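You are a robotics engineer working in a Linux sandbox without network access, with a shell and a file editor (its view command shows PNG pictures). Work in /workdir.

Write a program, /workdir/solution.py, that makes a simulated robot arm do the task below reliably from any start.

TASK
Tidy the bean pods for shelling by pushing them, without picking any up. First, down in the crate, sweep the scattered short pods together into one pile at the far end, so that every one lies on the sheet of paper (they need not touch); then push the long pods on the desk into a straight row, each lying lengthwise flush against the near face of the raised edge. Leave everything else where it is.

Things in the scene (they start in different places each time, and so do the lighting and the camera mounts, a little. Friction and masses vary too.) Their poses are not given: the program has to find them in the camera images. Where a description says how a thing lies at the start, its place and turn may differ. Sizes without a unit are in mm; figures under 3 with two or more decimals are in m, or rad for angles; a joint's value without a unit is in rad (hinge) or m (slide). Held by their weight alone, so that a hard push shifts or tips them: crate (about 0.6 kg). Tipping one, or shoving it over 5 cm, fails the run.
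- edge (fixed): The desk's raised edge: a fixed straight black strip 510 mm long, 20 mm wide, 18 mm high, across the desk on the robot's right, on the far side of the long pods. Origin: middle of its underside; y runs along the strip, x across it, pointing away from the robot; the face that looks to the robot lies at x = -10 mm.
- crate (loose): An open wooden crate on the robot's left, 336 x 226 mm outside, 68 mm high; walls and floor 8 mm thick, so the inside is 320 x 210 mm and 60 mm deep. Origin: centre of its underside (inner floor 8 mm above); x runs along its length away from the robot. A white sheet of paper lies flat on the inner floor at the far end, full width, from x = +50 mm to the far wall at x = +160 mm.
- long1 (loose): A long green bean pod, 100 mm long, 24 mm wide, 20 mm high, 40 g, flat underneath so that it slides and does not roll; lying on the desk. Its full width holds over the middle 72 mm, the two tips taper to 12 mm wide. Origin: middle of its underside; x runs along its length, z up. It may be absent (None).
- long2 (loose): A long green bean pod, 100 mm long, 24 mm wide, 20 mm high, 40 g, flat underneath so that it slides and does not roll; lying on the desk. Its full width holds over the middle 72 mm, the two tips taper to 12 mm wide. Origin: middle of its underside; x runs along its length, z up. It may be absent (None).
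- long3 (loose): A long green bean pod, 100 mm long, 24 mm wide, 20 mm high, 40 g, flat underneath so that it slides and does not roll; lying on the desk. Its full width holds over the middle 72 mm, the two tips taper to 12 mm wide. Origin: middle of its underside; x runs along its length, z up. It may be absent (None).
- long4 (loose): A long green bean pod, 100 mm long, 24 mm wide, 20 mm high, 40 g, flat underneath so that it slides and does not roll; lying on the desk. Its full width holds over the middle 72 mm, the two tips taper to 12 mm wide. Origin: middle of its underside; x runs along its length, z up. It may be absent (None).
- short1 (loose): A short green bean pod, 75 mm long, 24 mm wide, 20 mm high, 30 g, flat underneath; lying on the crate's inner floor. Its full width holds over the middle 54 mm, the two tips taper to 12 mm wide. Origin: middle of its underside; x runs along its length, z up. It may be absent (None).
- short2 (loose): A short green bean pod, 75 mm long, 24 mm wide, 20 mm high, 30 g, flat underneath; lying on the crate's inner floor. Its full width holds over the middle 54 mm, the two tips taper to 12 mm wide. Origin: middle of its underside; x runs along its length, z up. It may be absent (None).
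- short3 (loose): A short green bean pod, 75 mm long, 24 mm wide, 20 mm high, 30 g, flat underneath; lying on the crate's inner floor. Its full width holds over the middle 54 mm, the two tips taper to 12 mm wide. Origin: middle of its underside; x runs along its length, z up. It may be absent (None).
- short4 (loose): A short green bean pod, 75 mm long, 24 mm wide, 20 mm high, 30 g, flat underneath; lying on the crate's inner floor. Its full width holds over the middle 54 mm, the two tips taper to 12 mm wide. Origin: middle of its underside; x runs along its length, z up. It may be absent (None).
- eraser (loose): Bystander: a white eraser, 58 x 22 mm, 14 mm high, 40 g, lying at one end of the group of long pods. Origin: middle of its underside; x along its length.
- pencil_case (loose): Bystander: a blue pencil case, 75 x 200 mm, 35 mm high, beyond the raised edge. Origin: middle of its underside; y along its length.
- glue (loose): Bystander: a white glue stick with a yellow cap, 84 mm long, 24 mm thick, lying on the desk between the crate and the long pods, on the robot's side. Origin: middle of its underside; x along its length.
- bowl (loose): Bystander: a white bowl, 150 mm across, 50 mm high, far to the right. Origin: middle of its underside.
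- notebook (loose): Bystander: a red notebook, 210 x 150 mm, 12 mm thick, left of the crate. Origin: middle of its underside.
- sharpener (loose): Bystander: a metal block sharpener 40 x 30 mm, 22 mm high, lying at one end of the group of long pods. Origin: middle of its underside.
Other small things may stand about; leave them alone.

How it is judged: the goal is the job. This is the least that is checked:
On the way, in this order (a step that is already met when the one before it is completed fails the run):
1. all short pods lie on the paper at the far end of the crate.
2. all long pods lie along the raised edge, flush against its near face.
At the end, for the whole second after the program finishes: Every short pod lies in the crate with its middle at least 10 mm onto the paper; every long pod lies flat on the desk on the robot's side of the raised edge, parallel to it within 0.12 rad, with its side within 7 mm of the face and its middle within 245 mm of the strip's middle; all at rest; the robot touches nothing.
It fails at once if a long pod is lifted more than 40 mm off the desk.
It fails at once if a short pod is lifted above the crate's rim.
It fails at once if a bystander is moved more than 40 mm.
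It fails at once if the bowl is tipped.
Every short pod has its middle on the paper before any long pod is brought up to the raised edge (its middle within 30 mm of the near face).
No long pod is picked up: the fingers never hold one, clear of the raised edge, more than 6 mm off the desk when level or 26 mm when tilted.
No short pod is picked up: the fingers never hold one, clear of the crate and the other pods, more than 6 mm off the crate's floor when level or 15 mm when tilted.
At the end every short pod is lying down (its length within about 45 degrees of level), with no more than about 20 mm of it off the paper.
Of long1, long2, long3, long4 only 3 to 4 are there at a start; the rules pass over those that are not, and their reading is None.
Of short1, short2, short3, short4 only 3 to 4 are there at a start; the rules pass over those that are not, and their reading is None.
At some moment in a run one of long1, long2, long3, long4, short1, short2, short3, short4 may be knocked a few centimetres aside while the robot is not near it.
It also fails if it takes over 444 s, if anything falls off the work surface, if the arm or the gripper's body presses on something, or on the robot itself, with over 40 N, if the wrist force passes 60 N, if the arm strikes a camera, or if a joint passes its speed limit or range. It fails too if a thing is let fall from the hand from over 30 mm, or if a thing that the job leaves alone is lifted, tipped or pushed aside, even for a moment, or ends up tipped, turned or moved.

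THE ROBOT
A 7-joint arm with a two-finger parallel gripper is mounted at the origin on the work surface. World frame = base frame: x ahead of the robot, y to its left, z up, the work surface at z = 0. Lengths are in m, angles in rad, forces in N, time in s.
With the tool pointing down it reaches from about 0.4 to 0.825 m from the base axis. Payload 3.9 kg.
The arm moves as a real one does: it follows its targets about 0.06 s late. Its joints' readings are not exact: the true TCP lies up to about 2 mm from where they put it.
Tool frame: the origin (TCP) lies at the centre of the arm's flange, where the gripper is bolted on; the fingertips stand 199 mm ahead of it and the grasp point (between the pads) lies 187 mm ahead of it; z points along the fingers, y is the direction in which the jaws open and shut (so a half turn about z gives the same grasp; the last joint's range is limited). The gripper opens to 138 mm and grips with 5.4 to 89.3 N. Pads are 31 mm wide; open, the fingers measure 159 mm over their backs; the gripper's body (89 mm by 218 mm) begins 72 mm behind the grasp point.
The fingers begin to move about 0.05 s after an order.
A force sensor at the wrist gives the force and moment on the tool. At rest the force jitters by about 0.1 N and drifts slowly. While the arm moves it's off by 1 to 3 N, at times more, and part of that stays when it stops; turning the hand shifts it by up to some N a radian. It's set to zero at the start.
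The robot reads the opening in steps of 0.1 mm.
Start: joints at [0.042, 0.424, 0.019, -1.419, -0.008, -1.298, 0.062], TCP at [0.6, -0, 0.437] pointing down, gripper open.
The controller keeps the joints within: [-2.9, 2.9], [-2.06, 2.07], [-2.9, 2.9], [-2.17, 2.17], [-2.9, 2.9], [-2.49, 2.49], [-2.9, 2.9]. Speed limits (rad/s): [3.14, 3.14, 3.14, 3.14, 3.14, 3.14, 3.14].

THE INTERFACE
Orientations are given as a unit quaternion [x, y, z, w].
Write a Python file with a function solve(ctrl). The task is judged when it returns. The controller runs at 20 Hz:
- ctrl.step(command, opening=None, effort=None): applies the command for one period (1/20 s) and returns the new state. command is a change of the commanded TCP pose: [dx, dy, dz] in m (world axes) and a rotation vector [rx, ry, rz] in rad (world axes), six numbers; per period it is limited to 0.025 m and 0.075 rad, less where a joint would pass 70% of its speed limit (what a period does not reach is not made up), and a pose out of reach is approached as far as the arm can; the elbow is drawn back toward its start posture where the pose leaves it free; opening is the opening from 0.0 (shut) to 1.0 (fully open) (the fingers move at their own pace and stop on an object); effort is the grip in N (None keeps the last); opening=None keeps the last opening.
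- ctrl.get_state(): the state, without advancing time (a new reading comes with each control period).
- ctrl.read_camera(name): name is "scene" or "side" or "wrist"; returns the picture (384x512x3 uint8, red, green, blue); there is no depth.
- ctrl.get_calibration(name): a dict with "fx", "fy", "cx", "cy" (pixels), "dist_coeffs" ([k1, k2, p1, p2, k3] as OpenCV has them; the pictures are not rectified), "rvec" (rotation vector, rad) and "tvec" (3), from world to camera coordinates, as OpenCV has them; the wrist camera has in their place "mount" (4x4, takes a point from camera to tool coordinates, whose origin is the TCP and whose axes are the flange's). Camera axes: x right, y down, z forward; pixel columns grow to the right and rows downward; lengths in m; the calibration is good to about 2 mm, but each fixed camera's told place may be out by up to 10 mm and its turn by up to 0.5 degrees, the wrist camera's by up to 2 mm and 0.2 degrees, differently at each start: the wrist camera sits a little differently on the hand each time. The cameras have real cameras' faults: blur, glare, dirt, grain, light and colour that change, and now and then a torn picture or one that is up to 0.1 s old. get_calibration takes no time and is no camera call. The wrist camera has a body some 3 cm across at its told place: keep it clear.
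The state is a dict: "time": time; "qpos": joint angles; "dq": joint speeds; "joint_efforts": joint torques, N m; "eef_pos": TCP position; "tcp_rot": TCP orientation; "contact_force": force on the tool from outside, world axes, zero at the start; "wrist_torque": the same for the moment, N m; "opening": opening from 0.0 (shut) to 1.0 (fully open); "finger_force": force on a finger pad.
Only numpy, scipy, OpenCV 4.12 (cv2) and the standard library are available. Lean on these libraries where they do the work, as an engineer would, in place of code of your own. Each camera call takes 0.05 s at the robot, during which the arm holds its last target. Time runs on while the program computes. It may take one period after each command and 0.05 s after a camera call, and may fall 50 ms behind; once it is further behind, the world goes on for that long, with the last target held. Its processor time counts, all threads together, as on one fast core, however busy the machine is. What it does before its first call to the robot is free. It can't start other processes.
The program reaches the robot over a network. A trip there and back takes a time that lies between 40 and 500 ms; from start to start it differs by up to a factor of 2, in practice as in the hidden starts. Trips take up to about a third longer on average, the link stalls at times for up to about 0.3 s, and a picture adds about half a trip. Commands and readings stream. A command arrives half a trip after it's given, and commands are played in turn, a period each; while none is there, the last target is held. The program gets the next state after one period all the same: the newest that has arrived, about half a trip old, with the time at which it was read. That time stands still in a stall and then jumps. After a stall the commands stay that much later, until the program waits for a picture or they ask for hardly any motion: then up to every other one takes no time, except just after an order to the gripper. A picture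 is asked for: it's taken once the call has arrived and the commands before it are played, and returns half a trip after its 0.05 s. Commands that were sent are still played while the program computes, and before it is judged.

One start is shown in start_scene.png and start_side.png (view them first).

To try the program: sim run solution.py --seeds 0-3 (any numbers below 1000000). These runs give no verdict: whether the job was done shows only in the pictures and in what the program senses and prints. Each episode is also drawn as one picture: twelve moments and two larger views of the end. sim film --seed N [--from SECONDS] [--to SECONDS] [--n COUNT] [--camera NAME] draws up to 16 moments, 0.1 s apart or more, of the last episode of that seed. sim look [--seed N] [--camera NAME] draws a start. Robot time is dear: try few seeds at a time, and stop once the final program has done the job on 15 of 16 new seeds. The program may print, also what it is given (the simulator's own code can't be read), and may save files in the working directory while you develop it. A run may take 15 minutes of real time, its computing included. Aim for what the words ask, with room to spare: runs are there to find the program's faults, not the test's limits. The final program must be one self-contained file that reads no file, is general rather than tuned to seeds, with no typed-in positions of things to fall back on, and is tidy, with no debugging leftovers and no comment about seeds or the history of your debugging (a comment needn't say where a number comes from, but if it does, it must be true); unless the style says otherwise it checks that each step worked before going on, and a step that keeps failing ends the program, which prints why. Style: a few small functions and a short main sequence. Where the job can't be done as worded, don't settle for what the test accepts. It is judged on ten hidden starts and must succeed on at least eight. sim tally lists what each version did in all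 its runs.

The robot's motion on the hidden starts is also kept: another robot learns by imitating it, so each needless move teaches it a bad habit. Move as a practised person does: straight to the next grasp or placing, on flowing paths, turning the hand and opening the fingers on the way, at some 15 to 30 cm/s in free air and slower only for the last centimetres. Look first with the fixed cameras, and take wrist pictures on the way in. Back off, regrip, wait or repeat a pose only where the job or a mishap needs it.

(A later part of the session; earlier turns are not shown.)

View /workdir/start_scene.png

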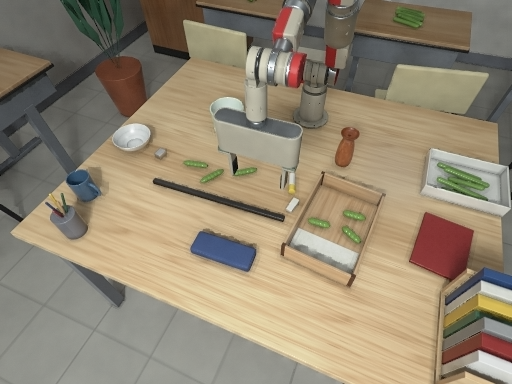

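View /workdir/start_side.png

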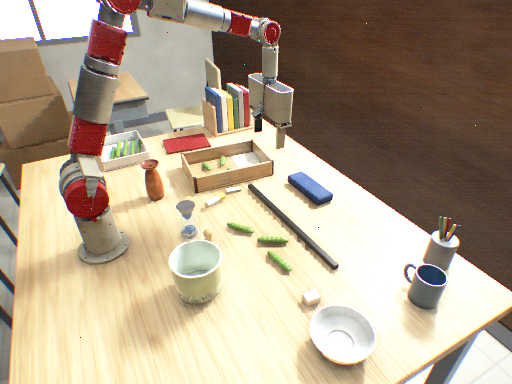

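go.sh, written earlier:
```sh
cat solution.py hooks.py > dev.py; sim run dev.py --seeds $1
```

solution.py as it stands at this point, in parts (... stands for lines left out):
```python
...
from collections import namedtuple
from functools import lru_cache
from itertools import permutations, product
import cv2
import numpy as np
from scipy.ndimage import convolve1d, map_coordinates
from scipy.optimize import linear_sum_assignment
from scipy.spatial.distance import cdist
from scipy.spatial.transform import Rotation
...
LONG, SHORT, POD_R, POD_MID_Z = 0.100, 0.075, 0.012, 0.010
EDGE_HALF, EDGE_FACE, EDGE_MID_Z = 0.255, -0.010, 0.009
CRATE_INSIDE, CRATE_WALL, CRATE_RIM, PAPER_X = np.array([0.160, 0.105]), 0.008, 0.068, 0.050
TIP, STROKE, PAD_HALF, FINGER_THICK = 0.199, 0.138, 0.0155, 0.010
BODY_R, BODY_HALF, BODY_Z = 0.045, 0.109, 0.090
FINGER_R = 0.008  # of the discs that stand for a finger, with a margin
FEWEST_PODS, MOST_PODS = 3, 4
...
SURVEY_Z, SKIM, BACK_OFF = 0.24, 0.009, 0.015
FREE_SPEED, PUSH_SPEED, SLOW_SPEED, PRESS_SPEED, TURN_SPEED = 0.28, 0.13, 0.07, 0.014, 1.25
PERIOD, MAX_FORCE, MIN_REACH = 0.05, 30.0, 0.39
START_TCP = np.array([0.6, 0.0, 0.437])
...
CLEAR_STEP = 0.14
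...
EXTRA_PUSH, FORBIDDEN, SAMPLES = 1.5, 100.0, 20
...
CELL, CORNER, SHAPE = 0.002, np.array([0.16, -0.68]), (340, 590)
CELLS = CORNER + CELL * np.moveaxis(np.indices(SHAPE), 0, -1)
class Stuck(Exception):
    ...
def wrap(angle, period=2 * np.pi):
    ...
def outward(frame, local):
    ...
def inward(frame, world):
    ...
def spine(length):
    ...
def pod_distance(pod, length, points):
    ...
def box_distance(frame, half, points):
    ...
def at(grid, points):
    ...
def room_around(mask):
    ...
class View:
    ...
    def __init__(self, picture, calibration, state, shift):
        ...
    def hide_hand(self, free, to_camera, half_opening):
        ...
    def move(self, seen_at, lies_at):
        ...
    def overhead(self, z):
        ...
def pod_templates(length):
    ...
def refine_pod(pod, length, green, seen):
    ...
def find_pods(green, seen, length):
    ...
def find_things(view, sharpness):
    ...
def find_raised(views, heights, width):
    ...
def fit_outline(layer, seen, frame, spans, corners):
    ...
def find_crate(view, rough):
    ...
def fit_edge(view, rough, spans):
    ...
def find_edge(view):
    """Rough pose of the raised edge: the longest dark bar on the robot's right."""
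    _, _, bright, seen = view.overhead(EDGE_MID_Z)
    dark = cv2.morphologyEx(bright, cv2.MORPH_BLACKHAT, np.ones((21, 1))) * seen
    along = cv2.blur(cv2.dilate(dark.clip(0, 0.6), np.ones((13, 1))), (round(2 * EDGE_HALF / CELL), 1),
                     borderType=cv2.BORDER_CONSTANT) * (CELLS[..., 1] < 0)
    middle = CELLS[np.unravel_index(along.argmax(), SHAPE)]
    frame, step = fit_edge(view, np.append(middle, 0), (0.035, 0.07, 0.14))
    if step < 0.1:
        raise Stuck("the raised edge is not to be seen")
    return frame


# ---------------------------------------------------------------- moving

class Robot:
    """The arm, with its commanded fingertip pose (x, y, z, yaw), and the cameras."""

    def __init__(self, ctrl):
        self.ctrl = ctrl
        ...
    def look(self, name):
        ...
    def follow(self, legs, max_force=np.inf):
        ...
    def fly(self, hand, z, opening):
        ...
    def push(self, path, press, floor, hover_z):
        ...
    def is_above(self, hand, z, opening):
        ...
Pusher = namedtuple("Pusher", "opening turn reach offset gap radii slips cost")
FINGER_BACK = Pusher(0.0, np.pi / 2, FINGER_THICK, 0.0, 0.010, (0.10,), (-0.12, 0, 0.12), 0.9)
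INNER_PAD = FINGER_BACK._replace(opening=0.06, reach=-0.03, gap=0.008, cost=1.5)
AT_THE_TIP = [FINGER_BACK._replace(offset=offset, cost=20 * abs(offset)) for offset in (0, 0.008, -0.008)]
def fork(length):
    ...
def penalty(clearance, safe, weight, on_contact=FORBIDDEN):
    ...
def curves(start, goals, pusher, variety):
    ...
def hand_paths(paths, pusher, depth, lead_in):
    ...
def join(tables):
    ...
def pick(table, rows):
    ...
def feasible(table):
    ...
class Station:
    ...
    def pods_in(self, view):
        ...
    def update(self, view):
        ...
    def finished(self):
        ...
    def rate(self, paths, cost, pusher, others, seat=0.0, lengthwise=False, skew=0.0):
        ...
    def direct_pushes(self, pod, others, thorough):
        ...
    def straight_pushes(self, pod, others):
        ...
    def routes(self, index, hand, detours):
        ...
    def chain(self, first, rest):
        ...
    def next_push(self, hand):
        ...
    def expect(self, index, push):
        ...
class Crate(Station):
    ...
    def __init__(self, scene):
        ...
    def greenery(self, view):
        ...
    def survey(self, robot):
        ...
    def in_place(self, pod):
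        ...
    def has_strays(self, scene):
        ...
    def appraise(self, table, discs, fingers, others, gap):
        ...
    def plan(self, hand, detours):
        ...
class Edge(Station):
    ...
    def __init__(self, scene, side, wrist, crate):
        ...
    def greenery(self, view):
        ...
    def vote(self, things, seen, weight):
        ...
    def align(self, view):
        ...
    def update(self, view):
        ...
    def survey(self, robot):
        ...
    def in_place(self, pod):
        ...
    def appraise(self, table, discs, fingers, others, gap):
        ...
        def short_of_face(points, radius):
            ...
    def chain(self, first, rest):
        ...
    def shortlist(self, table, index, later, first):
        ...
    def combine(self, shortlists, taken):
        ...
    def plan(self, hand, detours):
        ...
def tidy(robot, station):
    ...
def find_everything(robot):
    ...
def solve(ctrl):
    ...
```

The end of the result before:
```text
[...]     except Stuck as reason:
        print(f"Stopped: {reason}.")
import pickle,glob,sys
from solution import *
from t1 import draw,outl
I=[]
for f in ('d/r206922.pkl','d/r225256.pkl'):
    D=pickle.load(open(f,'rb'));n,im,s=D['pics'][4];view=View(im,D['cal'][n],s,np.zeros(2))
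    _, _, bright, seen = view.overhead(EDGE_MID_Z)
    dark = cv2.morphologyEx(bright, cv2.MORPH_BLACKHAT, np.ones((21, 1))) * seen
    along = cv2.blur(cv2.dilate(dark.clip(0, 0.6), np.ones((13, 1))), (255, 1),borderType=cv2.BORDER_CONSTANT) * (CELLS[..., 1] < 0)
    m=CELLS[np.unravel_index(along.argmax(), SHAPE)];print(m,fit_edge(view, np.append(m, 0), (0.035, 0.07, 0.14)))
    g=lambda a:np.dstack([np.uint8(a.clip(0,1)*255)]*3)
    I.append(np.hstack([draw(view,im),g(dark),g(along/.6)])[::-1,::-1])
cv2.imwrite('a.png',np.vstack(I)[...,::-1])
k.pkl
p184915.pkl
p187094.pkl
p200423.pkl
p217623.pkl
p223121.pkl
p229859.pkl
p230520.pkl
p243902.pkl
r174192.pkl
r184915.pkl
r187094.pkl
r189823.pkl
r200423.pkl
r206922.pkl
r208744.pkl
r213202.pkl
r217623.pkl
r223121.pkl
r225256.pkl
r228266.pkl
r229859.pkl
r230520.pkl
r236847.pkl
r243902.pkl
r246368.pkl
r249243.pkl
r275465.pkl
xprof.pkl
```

```bash
cd /workdir && sed -n 306,505p solution.py; cat hooks.py go.sh
```

```bash
cd /workdir && cat > t4.py <<'E'
import pickle,glob,sys
from solution import *
for f in sorted(glob.glob('d/[rp]*.pkl')):
    D=pickle.load(open(f,'rb'))
    out=[]
    for n,im,s in [p for p in D['pics'] if p[0]=='scene'][:2]:
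        view=View(im,D['cal'][n],s,np.zeros(2))
        _, _, bright, seen = view.overhead(EDGE_MID_Z)
        dark = cv2.morphologyEx(bright, cv2.MORPH_BLACKHAT, np.ones((21, 1))) * seen
        along = cv2.blur(cv2.dilate(dark.clip(0, 0.6), np.ones((13, 1))), (255, 1),borderType=cv2.BORDER_CONSTANT) * (CELLS[..., 1] < 0)
        m=CELLS[np.unravel_index(along.argmax(), SHAPE)];fr,st=fit_edge(view, np.append(m, 0), (0.035, 0.07, 0.14))
        out.append(f"{along.max():.2f} {np.round(fr,3)} {st:.2f}")
    print(f,out)
E
python3 t4.py
```

```text
            step, self.pose = pose - self.pose, pose
            state = self.ctrl.step([*step[:3], 0, 0, step[3]], self.opening / STROKE)
            if np.linalg.norm(state["contact_force"]) > max_force:
                return False
        return True

    def fly(self, hand, z, opening):
        """Go to a hand pose at height z, setting the fingers on the way, and take a wrist picture."""
        self.opening = opening
        self.follow([[*hand[:2], z, hand[2], FREE_SPEED]])
        view = self.look("wrist")
        reached = self.ctrl.get_state()["eef_pos"] - [0, 0, TIP]
        if np.linalg.norm(reached - self.pose[:3]) > 0.012:  # part of a command was out of the arm's reach
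            self.pose[:3] = reached
        return view

    def push(self, path, press, floor, hover_z):
        """In one move come down, follow a hand path, press on, back off and rise; take a wrist picture."""
        z, end = floor + SKIM, path[-1]
        speeds = [PUSH_SPEED, SLOW_SPEED] + [PUSH_SPEED] * (len(path) - 3) + [SLOW_SPEED]
        clear = path[abs(np.linalg.norm(path[:, :2] - end[:2], axis=1) - BACK_OFF).argmin(), :2]
        legs = [[*path[0, :2], z + 0.025, path[0, 2], 0.2],
                *([*hand[:2], z, hand[2], speed] for hand, speed in zip(path, speeds)),
                [*(end[:2] + press), z, end[2], PRESS_SPEED],
                [*clear, z, end[2], SLOW_SPEED],
                [*clear, hover_z, end[2], 0.2]]
        if not self.follow(legs, MAX_FORCE):
            self.follow([[*self.pose[:2], hover_z, self.pose[3], FREE_SPEED]])
        return self.look("wrist")

    def is_above(self, hand, z, opening):
        """Whether the hand hovers so near to a pose that it can come straight down on it."""
        offset = (self.pose - [*hand[:2], z, hand[2]]) * [1, 1, 1, 0.05]
        return np.linalg.norm(offset) < 0.02 and opening == self.opening


# ---------------------------------------------------------------- planning pushes

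# How the hand meets a pod: the opening, the hand's turn from the pushing direction, the reach of
# the pushing face in that direction, the hand's offset to the side, the gap left on coming down,
# the radii and side slips that the pod will follow, and a cost.
Pusher = namedtuple("Pusher", "opening turn reach offset gap radii slips cost")
FINGER_BACK = Pusher(0.0, np.pi / 2, FINGER_THICK, 0.0, 0.010, (0.10,), (-0.12, 0, 0.12), 0.9)
INNER_PAD = FINGER_BACK._replace(opening=0.06, reach=-0.03, gap=0.008, cost=1.5)
AT_THE_TIP = [FINGER_BACK._replace(offset=offset, cost=20 * abs(offset)) for offset in (0, 0.008, -0.008)]


def fork(length):
    """Both fingers side by side, spread over the straight part of a pod."""
    return Pusher(0.68 * length - 2 * FINGER_THICK, 0.0, PAD_HALF, 0.0, 0.012,
                  (0.5 * length, 0.8 * length), (-0.3, -0.15, 0, 0.15, 0.3), 0.0)


def penalty(clearance, safe, weight, on_contact=FORBIDDEN):
    """Cost that rises as the clearance falls below what is safe, and jumps on contact."""
    return weight * np.maximum(1 - clearance / safe, 0) ** 2 + on_contact * (clearance < 0)


def curves(start, goals, pusher, variety):
    """Arc, straight, arc, straight paths from (x, y, heading) to heading 0 at a goal x, and their costs."""
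    x, y, heading = start
    middles = np.append(np.arange(-5, 6) * 0.22, heading)
    grid = np.meshgrid(goals, pusher.radii[:variety], pusher.slips, middles, (0.003, 0.06)[:variety])
    goal, radius, slip, middle, tail = (a.ravel() for a in grid)
    first, second = middle - heading, -middle
    advance = radius * (np.sign(first) * (np.sin(middle + slip) - np.sin(heading + slip))
                        + np.sign(second) * (np.sin(slip) - np.sin(middle + slip)))
    run = (goal - x - advance - tail * np.cos(slip)) / np.cos(middle + slip)
    total = radius * (abs(first) + abs(second)) + run + tail
    keep = (run >= 0) & (total < 0.34)
    radius, slip, first, second, run, total = (a[keep, None] for a in (radius, slip, first, second, run, total))
    s = np.linspace(0, 1, 2 * SAMPLES - 1) * total
    headings = (heading + np.sign(first) * np.minimum(s / radius, abs(first))
                + np.sign(second) * np.clip((s - run) / radius - abs(first), 0, abs(second)))
    steps = np.exp(1j * (headings[:, 1::2] + slip)) * total / (SAMPLES - 1)
    places = x + 1j * y + np.cumsum(np.pad(steps, ((0, 0), (1, 0))), 1)
    cost = 1.6 * total + 0.008 * (abs(first) + abs(second)) / radius + 0.3 * (slip / pusher.slips[-1]) ** 2
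    return np.stack([places.real, places.imag, headings[:, ::2]], -1), cost[:, 0]


def hand_paths(paths, pusher, depth, lead_in):
    """The hand's poses, from where it comes down, that push a pod's middle along paths."""
    paths = np.concatenate([outward(paths[:, :1], [-lead_in, 0, 0]), paths], 1)
    hand = outward(paths, [-depth - pusher.reach, pusher.offset, pusher.turn])
    hand[..., 2] -= np.pi * np.round(hand[:, [0, -1], 2].mean(1, keepdims=True) / np.pi)
    return hand


def join(tables):
    return {key: np.concatenate([table[key] for table in tables]) for key in tables[0]}


def pick(table, rows):
    return {key: column[rows] for key, column in table.items()}


def feasible(table):
    return pick(table, table["cost"] < FORBIDDEN)


class Station:
    """A place where pods are pushed: its frame, its pods and maps of the room about them.

    Candidate pushes are kept in tables with a row for each. Their columns are the hand's path and
    opening, the pod's end pose, how far the hand presses on at the end (seat), the cost, and for
    each other pod the cost of its being there (clash) and whether it is swept along (carried).
    """

    def pods_in(self, view):
        return find_pods(*self.greenery(view), self.length)

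    def update(self, view):
        """Correct the pods' poses from a wrist picture. False if one has gone from its place."""
        green, seen = self.greenery(view)
        found = find_pods(green, seen, self.length)
        distance = cdist(self.pods[:, :2], found[:, :2]).clip(0, 0.1)
        matched = [i for i, j in zip(*linear_sum_assignment(distance)) if distance[i, j] < 0.1]
        others = np.delete(self.pods, matched, 0)
        discs = outward(others[:, None], spine(self.length))
        gone = np.sum(at(seen, discs) & (at(green, discs) < 0.06), 1) >= 3
        self.pods = np.vstack([found, others[~gone]])
        self.count = max(self.count, min(len(found), MOST_PODS))
        return not gone.any()

    def finished(self):
        return len(self.pods) >= self.count and all(self.in_place(pod) for pod in self.pods)

    def rate(self, paths, cost, pusher, others, seat=0.0, lengthwise=False, skew=0.0):
        """Table of the pushes that take a pod along paths of (x, y, heading).

        A pod that lies skewed to the hand is first turned square by the finger that meets it.
        """
        hand = hand_paths(paths, pusher, self.length / 2 if lengthwise else POD_R,
                          pusher.gap + 0.45 * self.length * abs(skew))
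        pod = paths + [0, 0, 0 if lengthwise else np.pi / 2]
        pod[:, 0, 2] += skew
        across = (pusher.opening + FINGER_THICK) / 2
        fingers = outward(hand[:, :, None], list(product((-0.0105, 0, 0.0105), (-across, across))))
        body = outward(hand[:, ::4, None], np.linspace([0, BODY_R - BODY_HALF], [0, BODY_HALF - BODY_R], 5))
        discs = outward(pod[:, :, None], spine(self.length))

        pod_room = at(self.room, discs).min(2) - POD_R + self.slack
        pod_room = pod_room.min(1) + np.maximum(0.016 - pod_room[:, 0], 0)  # as tight as at the start is free
        cost = (cost + pusher.cost + penalty(pod_room, 0.016, 6)
                + penalty(at(self.room, fingers).min((1, 2)) - FINGER_R, 0.012, 6)
                + penalty(at(self.headroom, body).min((1, 2)) - BODY_R, 0.015, 0, 3)
                + penalty(np.linalg.norm(hand[..., :2], axis=2).min(1) - MIN_REACH + 0.06, 0.06, 3))
        clash, gap = np.zeros((2, len(paths), len(others)))
        for k, other in enumerate(others):
            finger_gap = pod_distance(other, self.length, fingers).min(2) - FINGER_R
            pod_gap = pod_distance(other, self.length, discs).min(2) - POD_R
            clash[:, k] = penalty(finger_gap[:, 0], 0.010, 6)
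            gap[:, k] = np.minimum(pod_gap.min(1) + np.maximum(0.008 - pod_gap[:, 0], 0), finger_gap.min(1) + 0.002)
        table = dict(hand=hand, opening=np.full(len(paths), pusher.opening), end=pod[:, -1],
                     seat=np.full(len(paths), seat), cost=cost, clash=clash)
        return self.appraise(table, inward(self.frame, discs), inward(self.frame, fingers), others, gap)

    def direct_pushes(self, pod, others, thorough):
        """Table of the single pushes that put a pod in its place."""
        x, y, angle = inward(self.frame, pod)
        tables = []
        for heading in wrap(angle + np.array([-np.pi / 2, np.pi / 2])):
            if abs(heading) > 1.85:
                continue
            ways = [(fork(self.length), 0.0)]
            if thorough:
                skews = {np.clip(heading, -most, most) for most in (0.45, 0.9)}
                ways += [(fork(self.length), skew) for skew in skews] + [(FINGER_BACK, 0.0)]
            for pusher, skew in ways:
                paths, cost = curves((x, y, heading - skew), self.goals, pusher, 2 if thorough else 1)
                cost += self.skew_cost * abs(skew) + 4 * max(abs(skew) - 0.45, 0)
                tables.append(self.rate(outward(self.frame, paths), cost, pusher, others, self.seat, skew=skew))
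        return feasible(join(tables))

    def straight_pushes(self, pod, others):
        """Table of the pushes that shift a pod along or across itself, each with its best pusher."""
        tables = []
        for quarter, lengthwise in enumerate((True, False, True, False)):
            runs = np.array((0.015, 0.03, 0.045, 0.06, 0.08, 0.10) if lengthwise else (0.02, 0.045, 0.07))
            lines = runs[:, None, None] * np.linspace((0, 0, 0), (1, 0, 0), SAMPLES)
            paths = outward(pod + [0, 0, quarter * np.pi / 2], lines)
            pushers = AT_THE_TIP if lengthwise else (fork(self.length), FINGER_BACK, INNER_PAD)
            table = join([self.rate(paths, EXTRA_PUSH + 5 * runs, pusher, others, lengthwise=lengthwise)
                          for pusher in pushers])
            best = (table["cost"] + table["clash"].sum(1)).reshape(len(pushers), -1).argmin(0)
            tables.append(pick(table, best * len(runs) + np.arange(len(runs))))
        return feasible(join(tables))

    def routes(self, index, hand, detours):
        """Table of the ways to put a pod in place, each with its first push and its whole cost."""
        pod, others = self.pods[index], np.delete(self.pods, index, 0)
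        tables = [self.direct_pushes(pod, others, True)]
        if detours:
            shifts = self.straight_pushes(pod, others)
            for row, end in enumerate(shifts["end"]):
                rest = self.direct_pushes(end, others, False)
                tables.append(self.chain(pick(shifts, np.full(len(rest["cost"]), row)), rest))
                if not self.seat and self.in_place(end):
                    tables.append(pick(shifts, [row]))
        table = join(tables)

import pickle as _pk, time as _tm
_solve=solve
def solve(ctrl):
    D={'cal':{n:ctrl.get_calibration(n) for n in('scene','side','wrist')},'pics':[],'log':[],'ev':[]}
    class C:
        def step(s,c,opening=None,effort=None):
            st=ctrl.step(c,opening=opening,effort=effort);D['log'].append((c,st));return st
        def get_state(s):return ctrl.get_state()
        def get_calibration(s,n):return ctrl.get_calibration(n)
        def read_camera(s,n):
            im=ctrl.read_camera(n);D['pics'].append((n,im,ctrl.get_state()));return im
    S={}
    np_=Station.next_push
    def next_push(self,hand):
        t=_tm.process_time();i,p=np_(self,hand)
        if p is None:print('NO PLAN');return i,p
        S.update(i=i,p=p,t=_tm.process_time()-t,start=self.pods[i].copy(),st=self)
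        D['ev'].append(('plan',len(D['pics']),self.name,self.pods.copy(),self.frame.copy(),i,{k:np.copy(v) for k,v in p.items()},self.room<.001))
        return i,p
    Station.next_push=next_push
    ps=Robot.push
    def push(self,*a):
        S['pushed']=1;return ps(self,*a)
    Robot.push=push
    up=Station.update
    def update(self,view):
        old=self.pods.copy();r=up(self,view);st=ctrl.get_state()
        D['ev'].append(('upd',len(D['pics']),self.name,self.pods.copy(),self.frame.copy()))
        f=lambda v:'(%.1f %.1f %.2f)'%(v[0]*1e3,v[1]*1e3,v[2])
        if S.pop('pushed',0):
            p=S['p'];j=cdist([p['end'][:2]],self.pods[:,:2]).argmin();e=inward(p['end'],self.pods[j]);e[2]=wrap(e[2],np.pi)
            loc=inward(self.frame,self.pods[j]);loc[2]=wrap(loc[2]-np.pi/2,np.pi)
            print('%5.1f PUSH %s%s c%.1f turn %.2f len %.0f err(along,across,ang) %s now %s F %s n%d plan %.2fs %s'%(st['time'],'BFH'[int(p['opening']>0)+int(p['opening']>.055)],'' if (p['seat'] or type(self) is Crate) else 's',p['cost'],p['hand'][-1,2]-p['hand'][0,2],np.linalg.norm(np.diff(p['hand'][:,:2],axis=0),axis=1).sum()*1e3,f(e),f(loc),st['contact_force'].round(0),len(self.pods),S['t'],'' if r else 'GONE'))
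        else:
            d=cdist(old[:,:2],self.pods[:,:2]).min(1)*1e3 if len(self.pods) else old[:0,0]
            print('%5.1f look z%.2f %s moved %s n%d frame %s %s'%(st['time'],st['eef_pos'][2]-TIP,self.name[:5],d.round().astype(int),len(self.pods),f(self.frame)+str((inward(self.frame,self.pods)[:,:2]*1e3).round().astype(int).tolist() if st['eef_pos'][2]>.4 else ''),'' if r else 'GONE'))
        return r
    Station.update=update
    hs=Crate.has_strays
    def has(self,v):
        print('   scene crate',(inward(self.frame,self.pods_in(v))[:,:2]*1e3).round().astype(int).tolist(),'wrist',(inward(self.frame,self.pods)[:,:2]*1e3).round().astype(int).tolist());return hs(self,v)
    Crate.has_strays=has
    try:_solve(C())
    finally:
        Crate.has_strays=hs;Station.update=up;Robot.push=ps;Station.next_push=np_
        k='d/r%d.pkl'%int(abs(D['cal']['scene']['tvec'][0])*1e6);print(k);_pk.dump(D,open(k,'wb'))
cat solution.py hooks.py > dev.py; sim run dev.py --seeds $1
```

```text
d/p184915.pkl ['0.60 [ 0.569 -0.242 -0.05 ] 0.16', '0.60 [ 0.569 -0.242 -0.05 ] 0.15']
d/p187094.pkl ['0.60 [ 0.581 -0.244 -0.01 ] 0.22', '0.60 [ 0.581 -0.244 -0.009] 0.22']
d/p200423.pkl ['0.60 [ 0.658 -0.183 -0.007] 0.20', '0.60 [ 0.658 -0.184 -0.003] 0.21']
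d/p217623.pkl ['0.60 [ 0.608 -0.197 -0.04 ] 0.23', '0.60 [ 0.609 -0.197 -0.04 ] 0.23']
d/p223121.pkl ['0.60 [ 0.635 -0.222  0.035] 0.13', '0.60 [ 0.636 -0.222  0.035] 0.13']
d/p229859.pkl ['0.60 [ 0.54  -0.188  0.015] 0.18', '0.60 [ 0.54  -0.189  0.015] 0.17']
d/p230520.pkl ['0.60 [ 0.625 -0.229  0.056] 0.15', '0.60 [ 0.625 -0.23   0.058] 0.13']
d/p243902.pkl ['0.60 [ 0.656 -0.212 -0.027] 0.20', '0.60 [ 0.655 -0.212 -0.025] 0.19']
d/r174192.pkl ['0.60 [ 0.579 -0.242 -0.07 ] 0.22', '0.60 [ 0.578 -0.241 -0.071] 0.22']
d/r184915.pkl ['0.60 [ 0.569 -0.242 -0.05 ] 0.16', '0.60 [ 0.569 -0.242 -0.049] 0.16']
d/r187094.pkl ['0.60 [ 0.581 -0.244 -0.01 ] 0.22', '0.60 [ 0.581 -0.244 -0.011] 0.22']
d/r189823.pkl ['0.60 [ 0.504 -0.163  0.06 ] 0.13', '0.60 [ 0.504 -0.163  0.06 ] 0.13']
d/r200423.pkl ['0.60 [ 0.658 -0.183 -0.007] 0.20', '0.60 [ 0.658 -0.183 -0.003] 0.21']
d/r206922.pkl ['0.57 [ 0.583 -0.13  -0.01 ] 0.09', '0.58 [ 0.583 -0.13  -0.01 ] 0.09']
d/r208744.pkl ['0.60 [ 0.648 -0.16   0.024] 0.20', '0.60 [ 0.648 -0.16   0.024] 0.20']
d/r213202.pkl ['0.60 [ 0.538 -0.167 -0.067] 0.21', '0.60 [ 0.538 -0.166 -0.067] 0.20']
d/r217623.pkl ['0.60 [ 0.608 -0.197 -0.04 ] 0.23', '0.60 [ 0.609 -0.197 -0.04 ] 0.23']
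d/r223121.pkl ['0.60 [ 0.635 -0.222  0.035] 0.13', '0.60 [ 0.636 -0.222  0.035] 0.13']
d/r225256.pkl ['0.60 [ 0.591 -0.202  0.018] 0.10', '0.60 [ 0.59  -0.204  0.018] 0.09']
d/r228266.pkl ['0.60 [ 0.599 -0.216 -0.056] 0.19', '0.60 [ 0.599 -0.216 -0.056] 0.19']
d/r229859.pkl ['0.60 [ 0.54  -0.188  0.015] 0.18', '0.60 [ 0.54  -0.189  0.015] 0.17']
d/r230520.pkl ['0.60 [ 0.625 -0.229  0.056] 0.15', '0.60 [ 0.625 -0.229  0.056] 0.12']
d/r236847.pkl ['0.60 [ 0.619 -0.228  0.051] 0.19', '0.60 [ 0.619 -0.228  0.051] 0.19']
d/r243902.pkl ['0.60 [ 0.656 -0.212 -0.027] 0.20', '0.60 [ 0.656 -0.214 -0.028] 0.19']
d/r246368.pkl ['0.60 [ 0.555 -0.242  0.003] 0.23', '0.60 [ 0.555 -0.242  0.005] 0.22']
d/r249243.pkl ['0.60 [ 0.591 -0.198  0.04 ] 0.16', '0.60 [ 0.591 -0.198  0.04 ] 0.17']
d/r275465.pkl ['0.60 [ 0.599 -0.181 -0.065] 0.21', '0.60 [ 0.599 -0.181 -0.063] 0.21']
```

```bash
cd /workdir && python3 - <<'E'
s=open('solution.py').read()
old=s[s.index("    middle = CELLS[np.unravel_index(along.argmax(), SHAPE)]"):s.index("# ---------------------------------------------------------------- moving")]
new='''    if along.max() < 0.25:
        raise Stuck("the raised edge is not to be seen")
    middle = CELLS[np.unravel_index(along.argmax(), SHAPE)]
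    return fit_edge(view, np.append(middle, 0), (0.035, 0.07, 0.14))[0]


'''
s=s.replace(old,new)
open('solution.py','w').write(s)
E
cat > t5.py <<'E'
import pickle,glob,sys
import solution as S
from solution import *
fo=S.fit_outline;L=[]
def f2(*a):
    r=fo(*a);L.append(round(float(r[1]),2));return r
S.fit_outline=f2
for f in sorted(glob.glob('d/r*.pkl')):
    D=pickle.load(open(f,'rb'));L.clear()
    V=[View(im,D['cal'][n],s,np.zeros(2)) for n,im,s in D['pics']]
    c=Crate(V[0]);n0=len(c.pods)
    class R:
        def fly(s,*a):return V[3]
    c.survey(R());cs=list(L);L.clear()
    e=Edge(V[4],V[1],V[2],c);es=list(L);L.clear()
    for ev in D['ev']:
        if ev[0]=='upd' and ev[2]=='long pods':fit_edge(V[ev[1]-1],ev[4],(0.018,0,0.03))
    print(f,n0,len(c.pods),cs,len(e.pods),es,L)
E
python3 t5.py
```

```text
d/r174192.pkl 3 3 [0.24] 3 [0.22, 0.21] [0.52, 0.01, 0.27, 0.29, 0.29, 0.08, 0.18, 0.33, 0.25, 0.49]
Traceback (most recent call last):
  File "/workdir/t5.py", line 15, in <module>
    e=Edge(V[4],V[1],V[2],c);es=list(L);L.clear()
  File "/workdir/solution.py", line 607, in __init__
    self.frame = find_edge(scene)
                 ~~~~~~~~~^^^^^^^
  File "/workdir/solution.py", line 270, in find_edge
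    raise Stuck("the raised edge is not to be seen")
solution.Stuck: the raised edge is not to be seen
```

```bash
cd /workdir && sed -i 's/^    c=Crate(V\[0\]);/    if [p[0] for p in D["pics"][:5]]!=["scene","side","wrist","wrist","scene"]:print(f,"old order");continue\n    c=Crate(V[0]);/' t5.py && python3 t5.py
```

```text
d/r174192.pkl 3 3 [0.24] 3 [0.22, 0.21] [0.52, 0.01, 0.27, 0.29, 0.29, 0.08, 0.18, 0.33, 0.25, 0.49]
d/r184915.pkl old order
d/r187094.pkl old order
d/r189823.pkl 4 4 [0.19] 4 [0.13, 0.22] [0.42, 0.4, 0.32, 0.29, 0.29, 0.04, 0.14, 0.18, 0.31, 0.1, 0.31, 0.05, 0.24, 0.43]
d/r200423.pkl 4 4 [0.15] 4 [0.21, 0.33] [0.23, 0.0, 0.21, 0.0, 0.16, 0.11, 0.2, 0.0, 0.17, 0.32]
d/r206922.pkl 3 3 [0.19] 3 [0.09, 0.36] []
d/r208744.pkl 3 3 [0.19] 3 [0.2, 0.33] [0.31, 0.0, 0.27, 0.0, 0.27, 0.0, 0.23, 0.42]
d/r213202.pkl old order
d/r217623.pkl 4 4 [0.24] 4 [0.23, 0.37] [0.52, 0.14, 0.32, 0.11, 0.33, 0.0, 0.39, 0.42, 0.35, 0.0, 0.23, 0.62]
d/r223121.pkl 3 3 [0.17] 4 [0.13, 0.25] [0.42, 0.01, 0.04, 0.05, 0.2, 0.07, 0.26, 0.0, 0.26, 0.0, 0.21, 0.42]
d/r225256.pkl 4 4 [0.17] 3 [0.09, 0.14] []
d/r228266.pkl 3 3 [0.2] 3 [0.19, 0.33] [0.59, 0.19, 0.29, 0.0, 0.44, 0.0, 0.38, 0.56]
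d/r229859.pkl old order
d/r230520.pkl old order
d/r236847.pkl 3 3 [0.22] 4 [0.19, 0.21] [0.43, 0.27, 0.12, 0.26, 0.04, 0.21, 0.01, 0.27, 0.0, 0.26, 0.47, 0.33, 0.27, 0.25, 0.21, 0.5]
d/r243902.pkl 4 4 [0.2] 3 [0.19, 0.36] [0.26, 0.0, 0.29, 0.03, 0.32, 0.0, 0.27, 0.52]
d/r246368.pkl 4 4 [0.25] 4 [0.22, 0.27] [0.49, 0.13, 0.29, 0.01, 0.34, 0.27, 0.11, 0.08, 0.35, 0.0, 0.28, 0.53]
d/r249243.pkl 4 4 [0.21] 4 [0.17, 0.22] [0.48, 0.0, 0.33, 0.0, 0.41, 0.01, 0.41, 0.0, 0.31, 0.49]
d/r275465.pkl 3 3 [0.32] 3 [0.21, 0.34] [0.34, 0.0, 0.37, 0.04, 0.18, 0.0, 0.14, 0.53]
```

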